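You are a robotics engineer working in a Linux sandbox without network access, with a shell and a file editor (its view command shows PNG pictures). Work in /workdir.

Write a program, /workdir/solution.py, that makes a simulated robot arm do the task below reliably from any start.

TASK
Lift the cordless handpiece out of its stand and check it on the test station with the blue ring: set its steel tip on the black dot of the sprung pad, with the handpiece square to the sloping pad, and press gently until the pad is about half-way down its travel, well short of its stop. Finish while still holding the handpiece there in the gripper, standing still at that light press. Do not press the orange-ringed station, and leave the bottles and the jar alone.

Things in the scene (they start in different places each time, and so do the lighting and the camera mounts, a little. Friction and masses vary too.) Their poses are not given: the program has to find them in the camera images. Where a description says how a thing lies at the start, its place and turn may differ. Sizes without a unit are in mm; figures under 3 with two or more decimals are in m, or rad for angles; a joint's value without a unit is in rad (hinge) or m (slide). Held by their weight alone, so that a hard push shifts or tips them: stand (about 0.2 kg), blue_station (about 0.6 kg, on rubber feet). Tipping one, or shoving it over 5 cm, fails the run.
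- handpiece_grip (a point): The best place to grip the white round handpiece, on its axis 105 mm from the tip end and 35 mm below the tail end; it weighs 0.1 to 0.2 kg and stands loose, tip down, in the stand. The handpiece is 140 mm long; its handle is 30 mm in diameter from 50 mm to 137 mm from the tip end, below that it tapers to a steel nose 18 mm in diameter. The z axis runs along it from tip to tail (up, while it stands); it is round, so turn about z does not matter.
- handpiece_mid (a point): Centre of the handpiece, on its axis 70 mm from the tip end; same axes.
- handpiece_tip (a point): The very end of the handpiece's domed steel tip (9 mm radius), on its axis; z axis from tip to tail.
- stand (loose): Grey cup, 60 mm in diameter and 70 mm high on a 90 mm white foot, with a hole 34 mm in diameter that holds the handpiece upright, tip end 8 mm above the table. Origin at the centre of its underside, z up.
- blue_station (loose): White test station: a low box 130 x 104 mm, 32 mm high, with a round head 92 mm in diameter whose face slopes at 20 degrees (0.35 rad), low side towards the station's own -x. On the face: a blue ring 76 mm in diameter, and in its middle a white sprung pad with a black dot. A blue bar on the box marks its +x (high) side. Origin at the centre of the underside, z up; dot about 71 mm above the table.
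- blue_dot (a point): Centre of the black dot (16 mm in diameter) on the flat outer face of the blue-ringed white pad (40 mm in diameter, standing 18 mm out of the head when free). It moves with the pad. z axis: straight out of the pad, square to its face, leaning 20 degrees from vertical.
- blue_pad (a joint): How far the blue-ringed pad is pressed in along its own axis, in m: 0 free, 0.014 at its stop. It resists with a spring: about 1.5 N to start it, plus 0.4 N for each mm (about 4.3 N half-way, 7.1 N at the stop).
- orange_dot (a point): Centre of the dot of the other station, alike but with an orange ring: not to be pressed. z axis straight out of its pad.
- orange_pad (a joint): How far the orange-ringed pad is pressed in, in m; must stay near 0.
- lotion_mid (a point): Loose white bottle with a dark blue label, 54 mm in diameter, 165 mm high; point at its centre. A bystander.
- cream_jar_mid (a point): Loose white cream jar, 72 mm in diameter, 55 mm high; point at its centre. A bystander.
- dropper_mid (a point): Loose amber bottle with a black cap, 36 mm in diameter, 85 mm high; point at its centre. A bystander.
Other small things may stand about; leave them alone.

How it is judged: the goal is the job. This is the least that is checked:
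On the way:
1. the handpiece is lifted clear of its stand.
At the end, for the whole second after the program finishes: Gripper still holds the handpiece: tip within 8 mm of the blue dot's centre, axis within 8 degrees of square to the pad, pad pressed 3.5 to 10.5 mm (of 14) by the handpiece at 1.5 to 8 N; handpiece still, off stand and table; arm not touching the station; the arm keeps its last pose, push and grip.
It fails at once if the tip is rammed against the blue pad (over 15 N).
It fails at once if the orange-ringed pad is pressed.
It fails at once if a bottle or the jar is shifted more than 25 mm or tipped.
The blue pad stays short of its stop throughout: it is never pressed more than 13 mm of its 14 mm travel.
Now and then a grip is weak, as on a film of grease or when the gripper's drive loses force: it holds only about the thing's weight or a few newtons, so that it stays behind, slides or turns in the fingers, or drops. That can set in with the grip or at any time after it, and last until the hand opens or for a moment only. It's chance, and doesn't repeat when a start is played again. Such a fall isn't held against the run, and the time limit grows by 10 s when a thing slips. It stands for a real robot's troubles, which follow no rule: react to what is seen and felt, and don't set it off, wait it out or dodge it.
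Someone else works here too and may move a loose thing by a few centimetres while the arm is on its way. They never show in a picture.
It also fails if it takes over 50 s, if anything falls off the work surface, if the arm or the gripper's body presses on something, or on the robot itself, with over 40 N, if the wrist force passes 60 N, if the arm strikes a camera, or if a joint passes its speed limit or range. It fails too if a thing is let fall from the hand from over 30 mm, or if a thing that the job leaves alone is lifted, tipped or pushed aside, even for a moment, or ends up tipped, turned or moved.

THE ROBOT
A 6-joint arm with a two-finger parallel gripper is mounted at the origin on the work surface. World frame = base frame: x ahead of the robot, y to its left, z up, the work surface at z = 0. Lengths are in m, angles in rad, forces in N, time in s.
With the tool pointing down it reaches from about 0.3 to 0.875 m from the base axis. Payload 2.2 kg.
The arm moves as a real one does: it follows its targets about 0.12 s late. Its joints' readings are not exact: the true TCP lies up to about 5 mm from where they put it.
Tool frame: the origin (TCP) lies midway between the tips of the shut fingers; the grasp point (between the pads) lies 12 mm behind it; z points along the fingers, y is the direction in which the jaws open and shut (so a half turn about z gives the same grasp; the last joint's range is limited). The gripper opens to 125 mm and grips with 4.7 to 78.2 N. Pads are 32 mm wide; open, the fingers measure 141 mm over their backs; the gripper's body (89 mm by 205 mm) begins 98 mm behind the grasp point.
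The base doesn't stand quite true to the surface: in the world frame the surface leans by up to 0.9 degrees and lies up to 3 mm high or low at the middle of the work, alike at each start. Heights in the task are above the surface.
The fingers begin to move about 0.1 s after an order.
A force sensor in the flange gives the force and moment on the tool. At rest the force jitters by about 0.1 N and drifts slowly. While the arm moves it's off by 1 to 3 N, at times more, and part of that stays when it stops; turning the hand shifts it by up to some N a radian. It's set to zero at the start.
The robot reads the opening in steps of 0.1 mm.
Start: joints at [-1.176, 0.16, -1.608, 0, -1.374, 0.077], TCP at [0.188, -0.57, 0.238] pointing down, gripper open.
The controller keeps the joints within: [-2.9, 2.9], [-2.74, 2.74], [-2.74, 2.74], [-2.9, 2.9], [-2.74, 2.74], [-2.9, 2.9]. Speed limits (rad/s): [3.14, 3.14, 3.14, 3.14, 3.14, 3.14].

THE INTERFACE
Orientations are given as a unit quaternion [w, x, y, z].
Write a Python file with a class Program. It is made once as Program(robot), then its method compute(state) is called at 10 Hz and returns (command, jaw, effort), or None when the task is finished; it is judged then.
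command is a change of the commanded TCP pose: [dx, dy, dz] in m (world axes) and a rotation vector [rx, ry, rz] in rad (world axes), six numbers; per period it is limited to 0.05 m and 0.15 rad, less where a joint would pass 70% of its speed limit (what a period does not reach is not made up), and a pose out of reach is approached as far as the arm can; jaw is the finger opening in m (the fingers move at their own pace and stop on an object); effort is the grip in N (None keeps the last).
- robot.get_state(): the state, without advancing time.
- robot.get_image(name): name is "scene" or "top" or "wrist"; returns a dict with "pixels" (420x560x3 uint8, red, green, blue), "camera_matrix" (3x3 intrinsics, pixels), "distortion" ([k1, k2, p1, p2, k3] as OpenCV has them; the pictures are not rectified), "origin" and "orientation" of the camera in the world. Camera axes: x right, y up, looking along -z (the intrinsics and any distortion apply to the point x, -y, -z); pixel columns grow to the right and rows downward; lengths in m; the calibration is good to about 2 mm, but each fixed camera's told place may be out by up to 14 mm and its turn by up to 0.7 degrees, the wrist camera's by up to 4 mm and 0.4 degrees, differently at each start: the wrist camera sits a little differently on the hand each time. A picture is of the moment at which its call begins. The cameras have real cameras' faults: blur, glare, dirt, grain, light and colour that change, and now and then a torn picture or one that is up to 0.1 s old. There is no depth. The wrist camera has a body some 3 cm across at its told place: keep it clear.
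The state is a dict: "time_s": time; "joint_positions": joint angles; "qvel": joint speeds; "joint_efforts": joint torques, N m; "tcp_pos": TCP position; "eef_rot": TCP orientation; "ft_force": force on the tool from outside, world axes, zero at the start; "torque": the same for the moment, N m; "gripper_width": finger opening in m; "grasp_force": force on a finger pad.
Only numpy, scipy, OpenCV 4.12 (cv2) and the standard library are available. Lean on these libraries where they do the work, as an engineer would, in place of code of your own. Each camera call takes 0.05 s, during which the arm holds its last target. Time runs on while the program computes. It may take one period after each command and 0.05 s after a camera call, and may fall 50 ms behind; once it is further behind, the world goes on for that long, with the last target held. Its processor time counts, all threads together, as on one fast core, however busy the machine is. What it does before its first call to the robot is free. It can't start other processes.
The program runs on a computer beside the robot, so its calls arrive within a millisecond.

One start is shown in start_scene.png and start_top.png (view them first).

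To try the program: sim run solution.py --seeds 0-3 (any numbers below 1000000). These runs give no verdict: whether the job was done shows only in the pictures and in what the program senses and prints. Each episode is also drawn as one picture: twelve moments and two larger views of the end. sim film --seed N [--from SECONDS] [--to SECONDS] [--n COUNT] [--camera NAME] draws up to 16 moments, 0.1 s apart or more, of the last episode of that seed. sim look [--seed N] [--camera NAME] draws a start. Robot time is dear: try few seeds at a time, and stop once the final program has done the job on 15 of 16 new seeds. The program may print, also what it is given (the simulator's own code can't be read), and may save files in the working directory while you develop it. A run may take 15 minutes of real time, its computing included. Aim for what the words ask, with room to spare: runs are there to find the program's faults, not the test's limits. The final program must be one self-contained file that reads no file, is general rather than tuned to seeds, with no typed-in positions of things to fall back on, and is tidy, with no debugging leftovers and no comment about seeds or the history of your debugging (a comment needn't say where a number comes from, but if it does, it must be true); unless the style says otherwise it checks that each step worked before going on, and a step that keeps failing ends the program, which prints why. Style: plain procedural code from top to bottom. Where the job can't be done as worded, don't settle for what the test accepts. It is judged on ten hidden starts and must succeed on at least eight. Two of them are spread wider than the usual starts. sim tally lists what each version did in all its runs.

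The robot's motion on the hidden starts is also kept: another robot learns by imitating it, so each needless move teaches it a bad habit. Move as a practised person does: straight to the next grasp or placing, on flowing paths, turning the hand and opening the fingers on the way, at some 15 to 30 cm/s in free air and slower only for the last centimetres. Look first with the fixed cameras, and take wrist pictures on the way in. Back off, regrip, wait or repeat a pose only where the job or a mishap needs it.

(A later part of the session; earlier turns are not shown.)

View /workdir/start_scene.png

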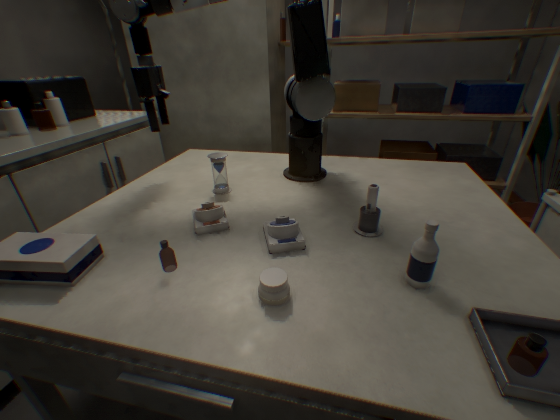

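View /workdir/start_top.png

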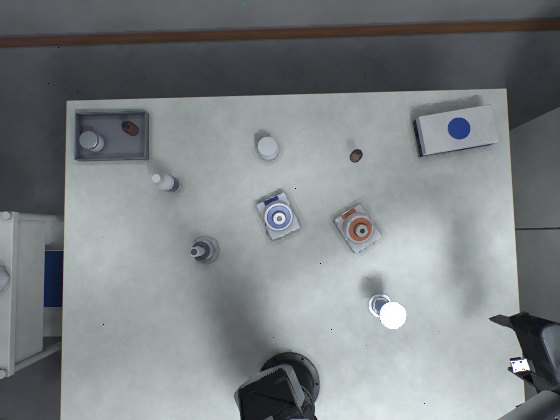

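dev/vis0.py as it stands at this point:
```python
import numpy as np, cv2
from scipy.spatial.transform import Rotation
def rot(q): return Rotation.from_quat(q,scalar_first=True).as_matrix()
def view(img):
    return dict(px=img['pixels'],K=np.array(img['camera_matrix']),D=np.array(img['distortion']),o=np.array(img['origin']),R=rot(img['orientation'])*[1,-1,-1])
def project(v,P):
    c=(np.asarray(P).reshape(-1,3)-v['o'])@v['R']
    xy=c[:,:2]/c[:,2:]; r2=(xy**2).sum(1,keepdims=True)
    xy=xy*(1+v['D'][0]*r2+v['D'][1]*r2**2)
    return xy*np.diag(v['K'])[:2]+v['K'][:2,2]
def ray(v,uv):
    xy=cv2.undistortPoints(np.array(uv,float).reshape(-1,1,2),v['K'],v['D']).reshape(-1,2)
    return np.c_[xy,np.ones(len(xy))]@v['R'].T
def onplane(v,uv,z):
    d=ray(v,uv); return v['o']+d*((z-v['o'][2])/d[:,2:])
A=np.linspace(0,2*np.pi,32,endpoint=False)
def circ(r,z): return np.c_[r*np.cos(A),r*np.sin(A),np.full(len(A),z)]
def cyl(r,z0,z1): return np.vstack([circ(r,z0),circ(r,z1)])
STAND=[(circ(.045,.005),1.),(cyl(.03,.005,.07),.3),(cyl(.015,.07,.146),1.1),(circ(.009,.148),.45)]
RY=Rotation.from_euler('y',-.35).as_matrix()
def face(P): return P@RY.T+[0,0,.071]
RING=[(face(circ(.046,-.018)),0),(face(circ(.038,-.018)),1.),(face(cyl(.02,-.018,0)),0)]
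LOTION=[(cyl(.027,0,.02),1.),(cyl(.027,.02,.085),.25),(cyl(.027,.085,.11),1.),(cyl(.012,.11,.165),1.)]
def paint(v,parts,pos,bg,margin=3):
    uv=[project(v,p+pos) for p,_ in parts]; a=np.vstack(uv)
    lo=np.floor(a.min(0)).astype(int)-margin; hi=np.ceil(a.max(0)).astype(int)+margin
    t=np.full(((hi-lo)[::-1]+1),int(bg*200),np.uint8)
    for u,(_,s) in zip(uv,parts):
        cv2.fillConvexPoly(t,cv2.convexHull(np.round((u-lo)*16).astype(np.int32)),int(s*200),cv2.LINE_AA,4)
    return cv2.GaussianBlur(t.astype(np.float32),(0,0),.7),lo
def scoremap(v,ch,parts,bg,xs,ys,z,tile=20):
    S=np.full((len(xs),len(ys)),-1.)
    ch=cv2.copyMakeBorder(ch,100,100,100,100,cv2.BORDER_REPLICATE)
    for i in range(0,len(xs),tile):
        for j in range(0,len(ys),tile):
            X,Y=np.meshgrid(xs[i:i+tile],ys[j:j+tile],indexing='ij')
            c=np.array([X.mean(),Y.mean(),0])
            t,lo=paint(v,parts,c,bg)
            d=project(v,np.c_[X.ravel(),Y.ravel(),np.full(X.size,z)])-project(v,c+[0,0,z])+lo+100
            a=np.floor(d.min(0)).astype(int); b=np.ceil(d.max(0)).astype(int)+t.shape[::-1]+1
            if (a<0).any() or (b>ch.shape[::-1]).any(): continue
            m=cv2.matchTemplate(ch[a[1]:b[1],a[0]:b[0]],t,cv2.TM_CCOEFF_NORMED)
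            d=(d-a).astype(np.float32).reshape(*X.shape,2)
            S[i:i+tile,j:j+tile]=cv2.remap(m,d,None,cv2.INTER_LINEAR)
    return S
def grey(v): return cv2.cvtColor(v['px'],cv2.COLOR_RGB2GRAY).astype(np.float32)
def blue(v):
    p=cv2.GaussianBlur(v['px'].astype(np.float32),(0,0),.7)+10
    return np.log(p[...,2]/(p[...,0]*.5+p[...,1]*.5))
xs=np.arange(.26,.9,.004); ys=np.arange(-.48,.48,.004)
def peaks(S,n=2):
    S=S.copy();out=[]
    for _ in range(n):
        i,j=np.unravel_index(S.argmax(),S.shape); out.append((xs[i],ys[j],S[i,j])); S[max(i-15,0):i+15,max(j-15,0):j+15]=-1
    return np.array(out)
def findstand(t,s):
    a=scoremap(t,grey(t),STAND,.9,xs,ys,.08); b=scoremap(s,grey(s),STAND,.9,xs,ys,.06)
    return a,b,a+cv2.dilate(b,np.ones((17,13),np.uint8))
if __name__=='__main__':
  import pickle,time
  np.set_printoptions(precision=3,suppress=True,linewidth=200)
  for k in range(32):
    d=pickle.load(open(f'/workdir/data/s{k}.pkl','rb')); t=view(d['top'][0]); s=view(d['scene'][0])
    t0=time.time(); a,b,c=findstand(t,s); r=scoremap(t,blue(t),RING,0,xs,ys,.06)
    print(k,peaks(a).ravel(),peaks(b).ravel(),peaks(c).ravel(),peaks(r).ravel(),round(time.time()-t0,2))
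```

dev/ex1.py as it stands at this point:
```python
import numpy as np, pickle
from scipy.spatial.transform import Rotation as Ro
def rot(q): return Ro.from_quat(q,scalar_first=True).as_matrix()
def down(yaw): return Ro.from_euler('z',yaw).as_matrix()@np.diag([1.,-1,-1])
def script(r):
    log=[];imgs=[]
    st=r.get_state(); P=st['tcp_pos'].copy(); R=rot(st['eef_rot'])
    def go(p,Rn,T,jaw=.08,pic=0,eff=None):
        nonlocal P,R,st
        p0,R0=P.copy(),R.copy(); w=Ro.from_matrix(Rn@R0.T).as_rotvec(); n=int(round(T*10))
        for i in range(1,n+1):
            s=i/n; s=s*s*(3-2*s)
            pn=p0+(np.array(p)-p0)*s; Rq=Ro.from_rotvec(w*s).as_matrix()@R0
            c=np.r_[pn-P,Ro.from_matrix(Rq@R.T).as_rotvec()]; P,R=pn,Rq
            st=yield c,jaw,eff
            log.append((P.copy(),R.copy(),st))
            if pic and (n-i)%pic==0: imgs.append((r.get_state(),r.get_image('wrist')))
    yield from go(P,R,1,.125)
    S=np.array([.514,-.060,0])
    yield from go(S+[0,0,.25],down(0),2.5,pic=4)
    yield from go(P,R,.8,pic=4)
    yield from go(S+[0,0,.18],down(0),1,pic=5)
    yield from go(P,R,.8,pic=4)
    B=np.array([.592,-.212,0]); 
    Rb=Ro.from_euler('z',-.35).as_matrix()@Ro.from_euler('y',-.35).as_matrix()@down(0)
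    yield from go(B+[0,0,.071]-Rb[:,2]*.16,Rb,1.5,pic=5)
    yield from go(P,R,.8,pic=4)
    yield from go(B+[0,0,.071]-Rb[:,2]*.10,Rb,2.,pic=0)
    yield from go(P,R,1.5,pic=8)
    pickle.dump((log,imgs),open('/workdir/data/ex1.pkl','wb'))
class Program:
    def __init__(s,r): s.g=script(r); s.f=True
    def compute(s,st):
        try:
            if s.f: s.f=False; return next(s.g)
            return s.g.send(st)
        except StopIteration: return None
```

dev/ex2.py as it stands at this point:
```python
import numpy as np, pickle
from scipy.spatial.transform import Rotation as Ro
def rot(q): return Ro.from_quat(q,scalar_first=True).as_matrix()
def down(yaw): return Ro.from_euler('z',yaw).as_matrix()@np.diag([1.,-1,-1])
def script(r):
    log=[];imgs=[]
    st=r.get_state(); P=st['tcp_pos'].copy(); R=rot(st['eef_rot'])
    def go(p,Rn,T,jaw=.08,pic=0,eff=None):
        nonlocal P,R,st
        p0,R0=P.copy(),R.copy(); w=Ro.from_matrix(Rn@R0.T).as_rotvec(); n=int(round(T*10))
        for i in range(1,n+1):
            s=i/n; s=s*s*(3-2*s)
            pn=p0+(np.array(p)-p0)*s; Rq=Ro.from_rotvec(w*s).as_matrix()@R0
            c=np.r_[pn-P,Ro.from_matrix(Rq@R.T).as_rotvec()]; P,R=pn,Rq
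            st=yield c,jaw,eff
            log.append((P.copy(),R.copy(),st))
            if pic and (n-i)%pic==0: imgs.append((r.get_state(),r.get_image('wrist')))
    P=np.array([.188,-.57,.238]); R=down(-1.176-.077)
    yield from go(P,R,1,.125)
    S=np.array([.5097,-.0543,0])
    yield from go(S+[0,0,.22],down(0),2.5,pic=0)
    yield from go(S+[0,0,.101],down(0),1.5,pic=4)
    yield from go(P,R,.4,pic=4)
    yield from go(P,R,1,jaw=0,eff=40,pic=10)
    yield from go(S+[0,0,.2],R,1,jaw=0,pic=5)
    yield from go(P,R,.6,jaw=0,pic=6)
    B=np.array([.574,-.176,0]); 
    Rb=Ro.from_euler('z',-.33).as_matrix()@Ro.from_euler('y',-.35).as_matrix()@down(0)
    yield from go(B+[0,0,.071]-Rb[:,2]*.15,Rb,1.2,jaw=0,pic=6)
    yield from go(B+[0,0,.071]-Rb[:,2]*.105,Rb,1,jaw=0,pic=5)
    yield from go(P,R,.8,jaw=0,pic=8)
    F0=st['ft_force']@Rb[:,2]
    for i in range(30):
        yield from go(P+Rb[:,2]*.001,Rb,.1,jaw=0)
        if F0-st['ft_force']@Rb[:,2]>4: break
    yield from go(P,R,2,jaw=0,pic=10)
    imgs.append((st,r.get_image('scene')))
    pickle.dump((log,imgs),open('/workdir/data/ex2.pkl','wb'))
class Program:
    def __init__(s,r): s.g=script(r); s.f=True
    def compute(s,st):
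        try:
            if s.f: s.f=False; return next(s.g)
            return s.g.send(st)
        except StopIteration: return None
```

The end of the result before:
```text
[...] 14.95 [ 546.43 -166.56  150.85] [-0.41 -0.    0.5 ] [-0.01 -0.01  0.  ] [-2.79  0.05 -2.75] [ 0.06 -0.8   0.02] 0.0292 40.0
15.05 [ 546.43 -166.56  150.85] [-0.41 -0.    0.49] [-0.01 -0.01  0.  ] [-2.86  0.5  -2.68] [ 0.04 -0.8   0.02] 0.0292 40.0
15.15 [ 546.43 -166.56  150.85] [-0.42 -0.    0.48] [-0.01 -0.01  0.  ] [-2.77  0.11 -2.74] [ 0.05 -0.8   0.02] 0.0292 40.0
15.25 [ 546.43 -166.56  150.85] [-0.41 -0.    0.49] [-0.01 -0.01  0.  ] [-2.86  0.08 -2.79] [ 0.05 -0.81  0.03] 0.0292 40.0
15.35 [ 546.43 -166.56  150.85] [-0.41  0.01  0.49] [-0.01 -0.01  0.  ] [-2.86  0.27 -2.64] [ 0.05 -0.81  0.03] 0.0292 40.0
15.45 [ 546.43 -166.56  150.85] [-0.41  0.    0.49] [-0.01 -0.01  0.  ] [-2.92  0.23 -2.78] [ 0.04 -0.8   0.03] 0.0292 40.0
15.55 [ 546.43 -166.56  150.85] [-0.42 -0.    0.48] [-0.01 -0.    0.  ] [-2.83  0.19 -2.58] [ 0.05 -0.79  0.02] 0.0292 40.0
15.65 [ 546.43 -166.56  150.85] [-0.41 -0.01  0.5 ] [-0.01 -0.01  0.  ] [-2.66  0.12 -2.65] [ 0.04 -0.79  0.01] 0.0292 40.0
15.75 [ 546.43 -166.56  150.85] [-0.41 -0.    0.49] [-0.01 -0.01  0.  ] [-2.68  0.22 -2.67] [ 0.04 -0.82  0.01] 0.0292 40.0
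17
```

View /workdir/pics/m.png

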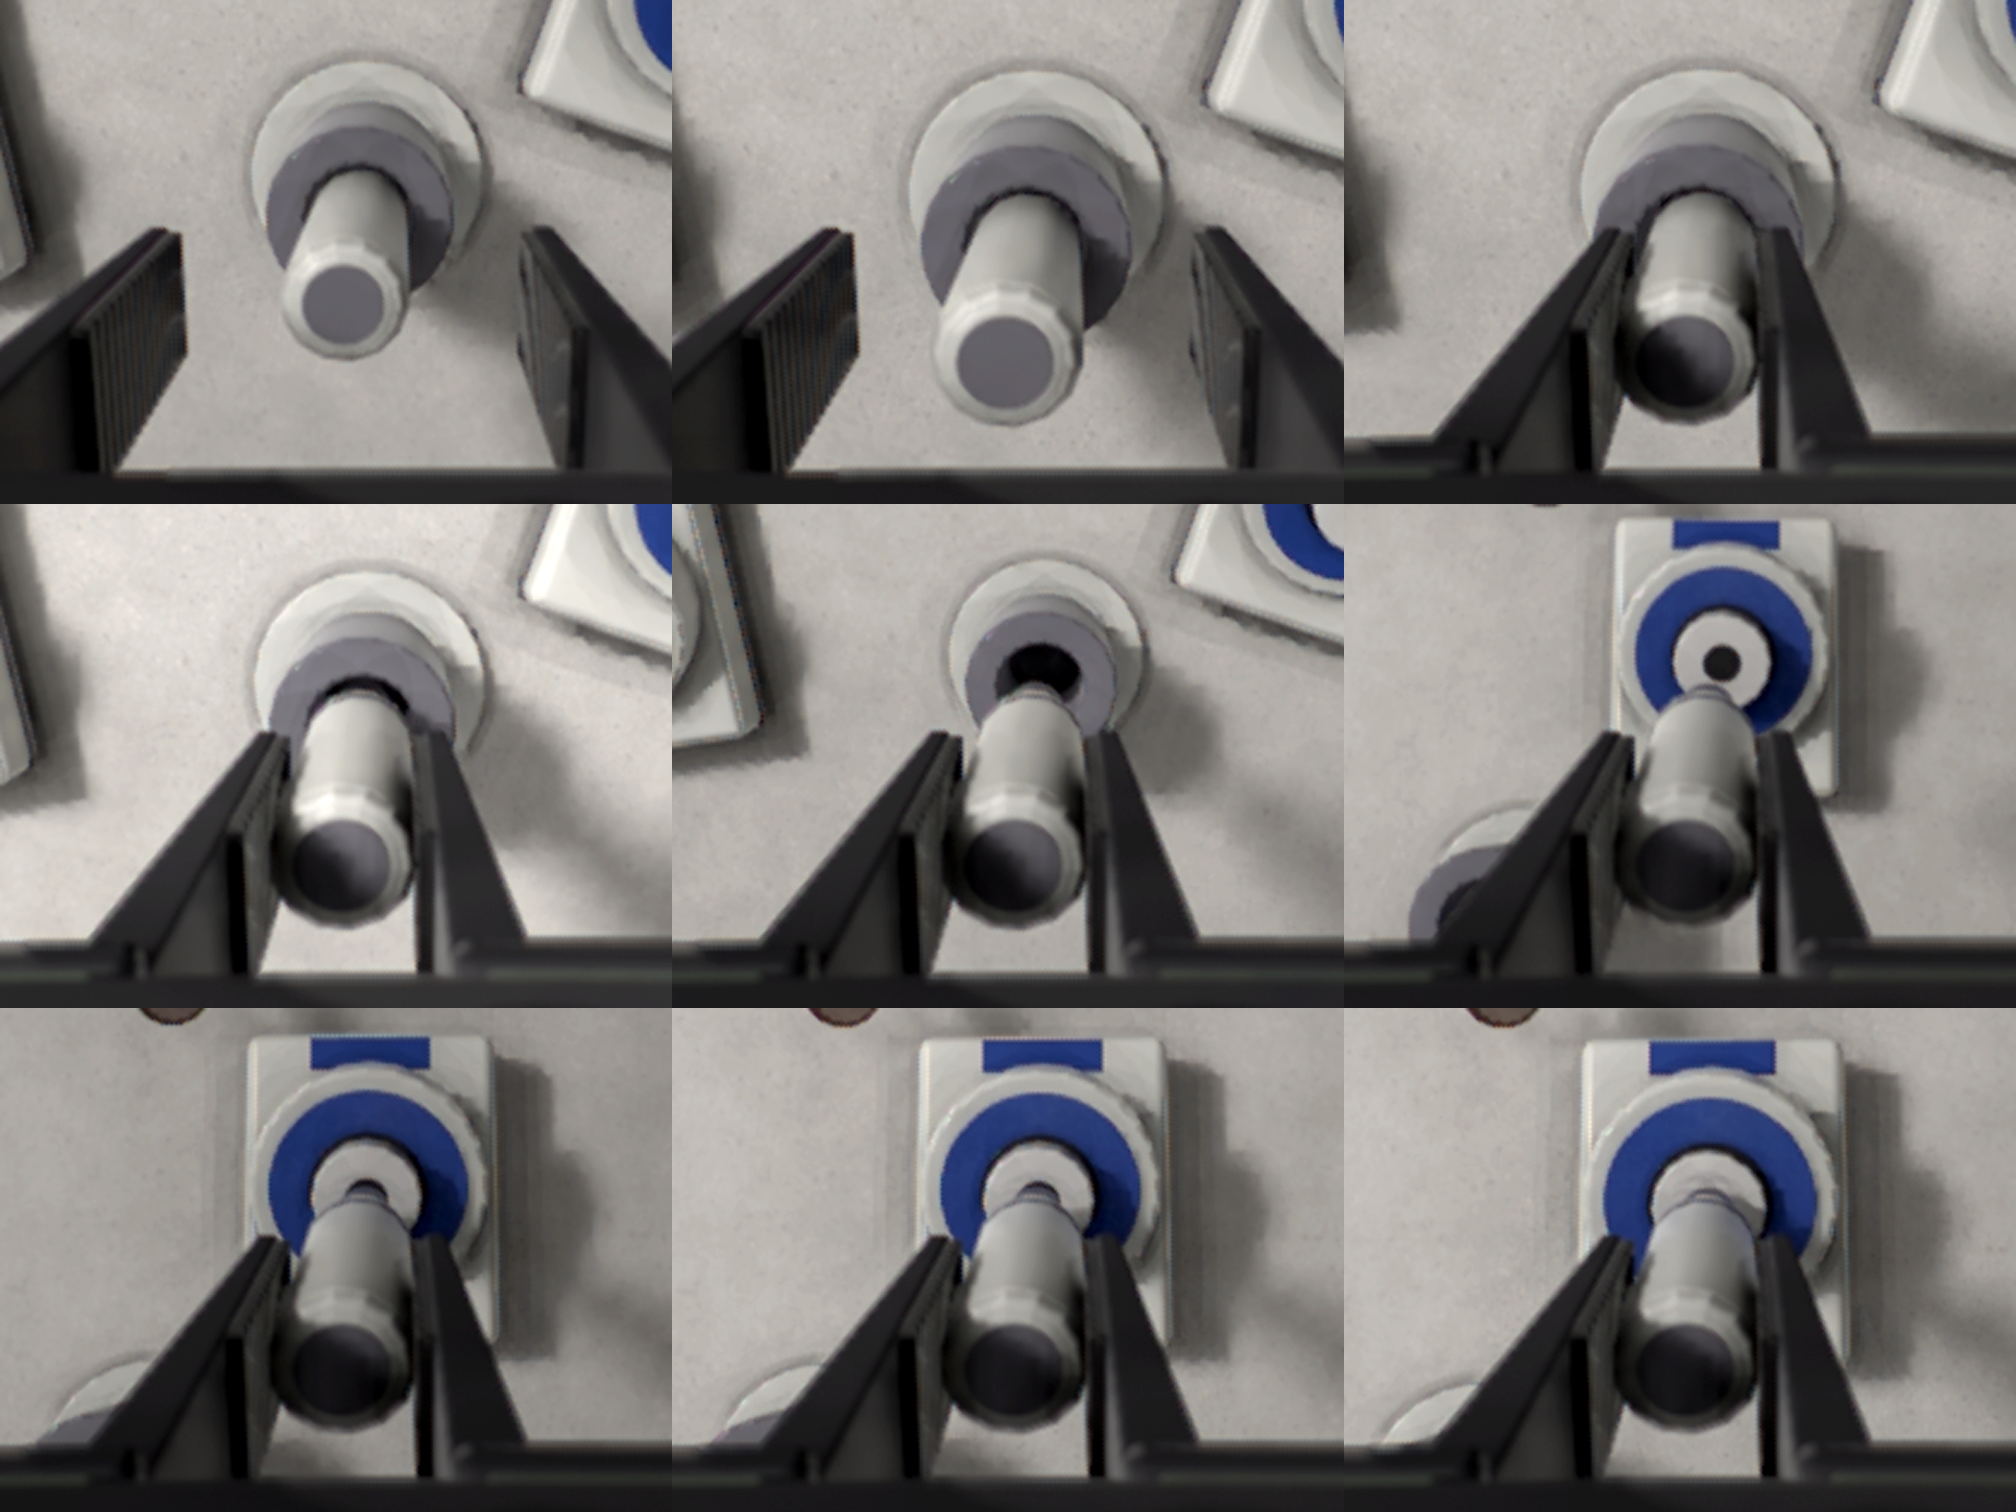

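```bash
cd /workdir; cat > dev/t1.py <<'E'
import pickle,sys,time
sys.path.insert(0,'dev')
import vis0
from vis0 import *
np.set_printoptions(precision=3,suppress=True,linewidth=200)
GT={0:(.548,-.24),1:(.528,.116),2:(.548,.192),3:(.512,-.064),4:(.572,.156),5:(.4,-.232),6:(.56,-.136),7:(.492,-.26),8:(.504,.3),9:(.38,-.308),10:(.432,-.284),11:(.456,.14),12:(.64,-.308),13:(.604,-.296),14:(.504,.076),15:(.472,.192),16:(.372,-.156),17:(.6,.252),18:(.484,.272),19:(.56,.016),20:(.548,.264),21:(.608,-.232),22:(.56,-.172),23:(.488,.144),24:(.556,.16),25:(.36,-.336),26:(.648,.056),27:(.648,.14),28:(.46,.108),29:(.484,.328)}
V=[]
for k in range(30):
    d=pickle.load(open(f'/workdir/data/s{k}.pkl','rb')); V.append((view(d['top'][0]),view(d['scene'][0])))
def hp(a,s): return cv2.GaussianBlur(a,(0,0),.6)-cv2.GaussianBlur(a,(0,0),s)
op=vis0.paint
def run(sh,s,cam,margin=3):
    foot,side,top,hside,tail,disc=sh
    parts=[(circ(.047,0),.8),(circ(.045,.007),foot),(cyl(.03,.007,.07),side),(circ(.03,.07),top),(circ(.017,.07),.25),(cyl(.015,.07,.145),hside),(circ(.015,.146),tail),(circ(.01,.148),disc)]
    def p2(v,parts,pos,bg):
        t,lo=op(v,parts,pos,bg,margin); return hp(np.log(t+10),s),lo
    vis0.paint=p2
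    M=[];S=[]
    for k,vs in enumerate(V):
        v=vs[cam]; a=scoremap(v,hp(np.log(grey(v)+10),s),parts,.9,xs,ys,.09)
        m=np.hypot(xs[:,None]-GT[k][0],ys[None]-GT[k][1])<.05
        M.append((a[m].max(),a[~m].max()));S.append(a)
    M=np.array(M); return M,S
for s in (1.5,2.5,4):
  for sh in [(1,.5,.5,.9,1.15,.55),(1,.4,.5,1.,1.15,.5),(1,.6,.55,.8,1.2,.55)]:
    out=[];SS=[]
    for cam in (0,1):
        M,S=run(sh,s,cam); dm=M[:,0]-M[:,1]; out+=[M[:,0].mean(),M[:,0].min(),dm.mean(),dm.min()];SS.append(S)
    mm=[]
    for k in range(30):
        a=SS[0][k]+cv2.dilate(SS[1][k],np.ones((17,13),np.uint8)); m=np.hypot(xs[:,None]-GT[k][0],ys[None]-GT[k][1])<.05
        mm.append(a[m].max()-a[~m].max())
    print(s,sh,np.array(out),np.sort(mm)[:4],np.argsort(mm)[:4],np.mean(mm).round(3))
E
python3 dev/t1.py
```

```text
1.5 (1, 0.5, 0.5, 0.9, 1.15, 0.55) [ 0.343  0.226 -0.046 -0.227  0.409  0.222  0.136 -0.084] [-0.063 -0.045  0.011  0.026] [29 16 17 26] 0.179
1.5 (1, 0.4, 0.5, 1.0, 1.15, 0.5) [ 0.314  0.232 -0.066 -0.262  0.409  0.23   0.121 -0.095] [-0.09  -0.037 -0.025 -0.024] [26 16 29 27] 0.147
1.5 (1, 0.6, 0.55, 0.8, 1.2, 0.55) [ 0.368  0.266 -0.046 -0.21   0.41   0.197  0.145 -0.103] [-0.096 -0.077  0.032  0.037] [29 16  8 17] 0.2
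2.5 (1, 0.5, 0.5, 0.9, 1.15, 0.55) [ 0.48   0.331 -0.003 -0.214  0.484  0.282  0.165 -0.06 ] [-0.055  0.004  0.071  0.094] [16 29 17 12] 0.254
2.5 (1, 0.4, 0.5, 1.0, 1.15, 0.5) [ 0.445  0.337 -0.031 -0.241  0.478  0.285  0.14  -0.102] [-0.026  0.01   0.019  0.026] [16 29 17 18] 0.206
2.5 (1, 0.6, 0.55, 0.8, 1.2, 0.55) [ 0.492  0.378 -0.004 -0.192  0.486  0.297  0.177 -0.049] [-0.019 -0.011  0.096  0.143] [29 16 17 24] 0.275
4 (1, 0.5, 0.5, 0.9, 1.15, 0.55) [ 0.573  0.424  0.044 -0.18   0.54   0.34   0.169 -0.089] [0.069 0.089 0.113 0.135] [16 29 18 21] 0.315
4 (1, 0.4, 0.5, 1.0, 1.15, 0.5) [ 0.54   0.407  0.02  -0.175  0.525  0.333  0.126 -0.138] [0.005 0.035 0.099 0.102] [18 17 16 26] 0.264
4 (1, 0.6, 0.55, 0.8, 1.2, 0.55) [ 0.574  0.464  0.048 -0.172  0.549  0.345  0.186 -0.047] [0.055 0.107 0.166 0.18 ] [29 16 21 17] 0.336
```

```bash
cd /workdir; python3 - <<'E'
s=open('dev/vis0.py').read()
a=s.index("    t=np.full(((hi-lo)"); b=s.index("def scoremap")
s=s[:a]+'''    t=np.full((((hi-lo)[::-1]+1)*4),bg*200,np.float32)
    for u,(_,s) in zip(uv,parts):
        cv2.fillConvexPoly(t,cv2.convexHull(np.round(((u-lo)*4+1.5)*16).astype(np.int32)),s*200,cv2.LINE_8,4)
    return cv2.GaussianBlur(cv2.resize(t,None,fx=.25,fy=.25,interpolation=cv2.INTER_AREA),(0,0),.5),lo
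'''+s[b:]
s=s.replace("xs=np.arange(.26,.9,.004); ys=np.arange(-.48,.48,.004)","xs=np.arange(.26,.9,.002); ys=np.arange(-.48,.48,.002)").replace("tile=20","tile=30")
open('dev/vis0.py','w').write(s)
s=open('dev/t1.py').read().replace("(17,13)","(33,25)").replace("(1.5,2.5,4)","(3,5)").replace("[(1,.5,.5,.9,1.15,.55),(1,.4,.5,1.,1.15,.5),(1,.6,.55,.8,1.2,.55)]","[(1,.5,.5,.9,1.15,.55),(1,.6,.55,.8,1.2,.55),(1,.55,.45,.7,1.1,.5)]")
open('dev/t1.py','w').write(s)
E
python3 dev/t1.py
```

```text
3 (1, 0.5, 0.5, 0.9, 1.15, 0.55) [ 0.653  0.431  0.175 -0.039  0.614  0.401  0.243  0.044] [0.201 0.31  0.324 0.348] [16 12 17 18] 0.52
3 (1, 0.6, 0.55, 0.8, 1.2, 0.55) [ 0.665  0.478  0.176 -0.01   0.617  0.441  0.26   0.047] [0.221 0.397 0.411 0.416] [16 17  4 12] 0.541
3 (1, 0.55, 0.45, 0.7, 1.1, 0.5) [0.676 0.489 0.202 0.023 0.623 0.465 0.256 0.039] [0.24  0.403 0.417 0.423] [16 29  9 18] 0.556
5 (1, 0.5, 0.5, 0.9, 1.15, 0.55) [ 0.679  0.463  0.168 -0.043  0.644  0.456  0.202  0.022] [0.248 0.26  0.324 0.325] [18 16 21 17] 0.464
5 (1, 0.6, 0.55, 0.8, 1.2, 0.55) [0.68  0.517 0.169 0.023 0.657 0.515 0.23  0.023] [0.311 0.314 0.316 0.349] [29 16 21 18] 0.506
5 (1, 0.55, 0.45, 0.7, 1.1, 0.5) [0.692 0.536 0.178 0.046 0.664 0.506 0.213 0.017] [0.278 0.284 0.294 0.31 ] [21 29 16 18] 0.486
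```

```bash
cd /workdir; python3 - <<'E'
s=open('dev/ex1.py').read()
a=s.index("    yield from go(P,R,1,.125)"); b=s.index("    pickle.dump")
s=s[:a]+'''    P=np.array([.188,-.57,.238]); R=down(-1.176-.077)
    S=np.array([.5097,-.0543,0])
    yield from go(S+[0,0,.22],down(-1.9),2.5,pic=3)
    yield from go(S+[0,0,.101],R,1.5,pic=4)
    yield from go(P,R,.2)
    yield from go(P,R,.6,jaw=0,eff=30,pic=6)
    yield from go(S+[0,0,.2],R,1,jaw=0,pic=5)
    B=np.array([.574,-.176,0]); 
    Rb=Ro.from_euler('z',-.33).as_matrix()@Ro.from_euler('y',-.35).as_matrix()@down(-np.pi/2)
    yield from go(B+[0,0,.071]-Rb[:,2]*.15,Rb,1.2,jaw=0,pic=4)
    yield from go(B+[0,0,.071]-Rb[:,2]*.105,Rb,1,jaw=0,pic=5)
    yield from go(P+[0,0,.05],R,.6,jaw=0,pic=8)
    yield from go([.40,.05,.2],down(0),1.5,jaw=0)
    Rl=Ro.from_euler('x',-.8).as_matrix()@down(np.pi/2)
    yield from go([.40,.05,.2],Rl,2,jaw=0,pic=20)
    imgs.append((st,r.get_image('scene')))
    yield from go([.40,.05,.072],Rl,1.2,jaw=0)
    yield from go(P,R,1,jaw=.08,pic=10)
    yield from go([.40,.05,.2],down(.5),1.5,pic=5)
    imgs.append((st,r.get_image('scene')))
    yield from go([.40,.0,.1],down(0),1.5,pic=5)
    yield from go([.40,-.3,.3],Ro.from_euler('x',.6).as_matrix()@down(0),2)
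    imgs.append((st,r.get_image('scene')));imgs.append((st,r.get_image('top')))
'''+s[b:].replace('ex1','ex3')
open('dev/ex3.py','w').write(s)
E
sim run dev/ex3.py --seeds 3; python3 - <<'E'
import pickle,cv2,numpy as np
log,imgs=pickle.load(open('/workdir/data/ex3.pkl','rb'))
print(len(imgs))
ims=[i['pixels'][...,::-1] for s,i in imgs]
sel=[13,15,17,19,20,22,23,24,27,28,31,33]
cv2.imwrite('/workdir/pics/m.png',cv2.convertScaleAbs(np.vstack([np.hstack([ims[min(k,len(ims)-1)] for k in sel[i*3:i*3+3]]) for i in range(4)]),alpha=1.3))
E
```

View /workdir/pics/m.png

```text
seed 3: ran (22.3 s)
  peaks (forces smoothed over 0.04 s; joint_speed as a share of its limit): {'wrist_N': 4.17, 'joint_speed': 0.42}; upsets: ['blue_station was moved 25 mm at 1.9 s']
seed 3 drawn, picture: /workdir/pics/film_39_3.png
1 run
34
```

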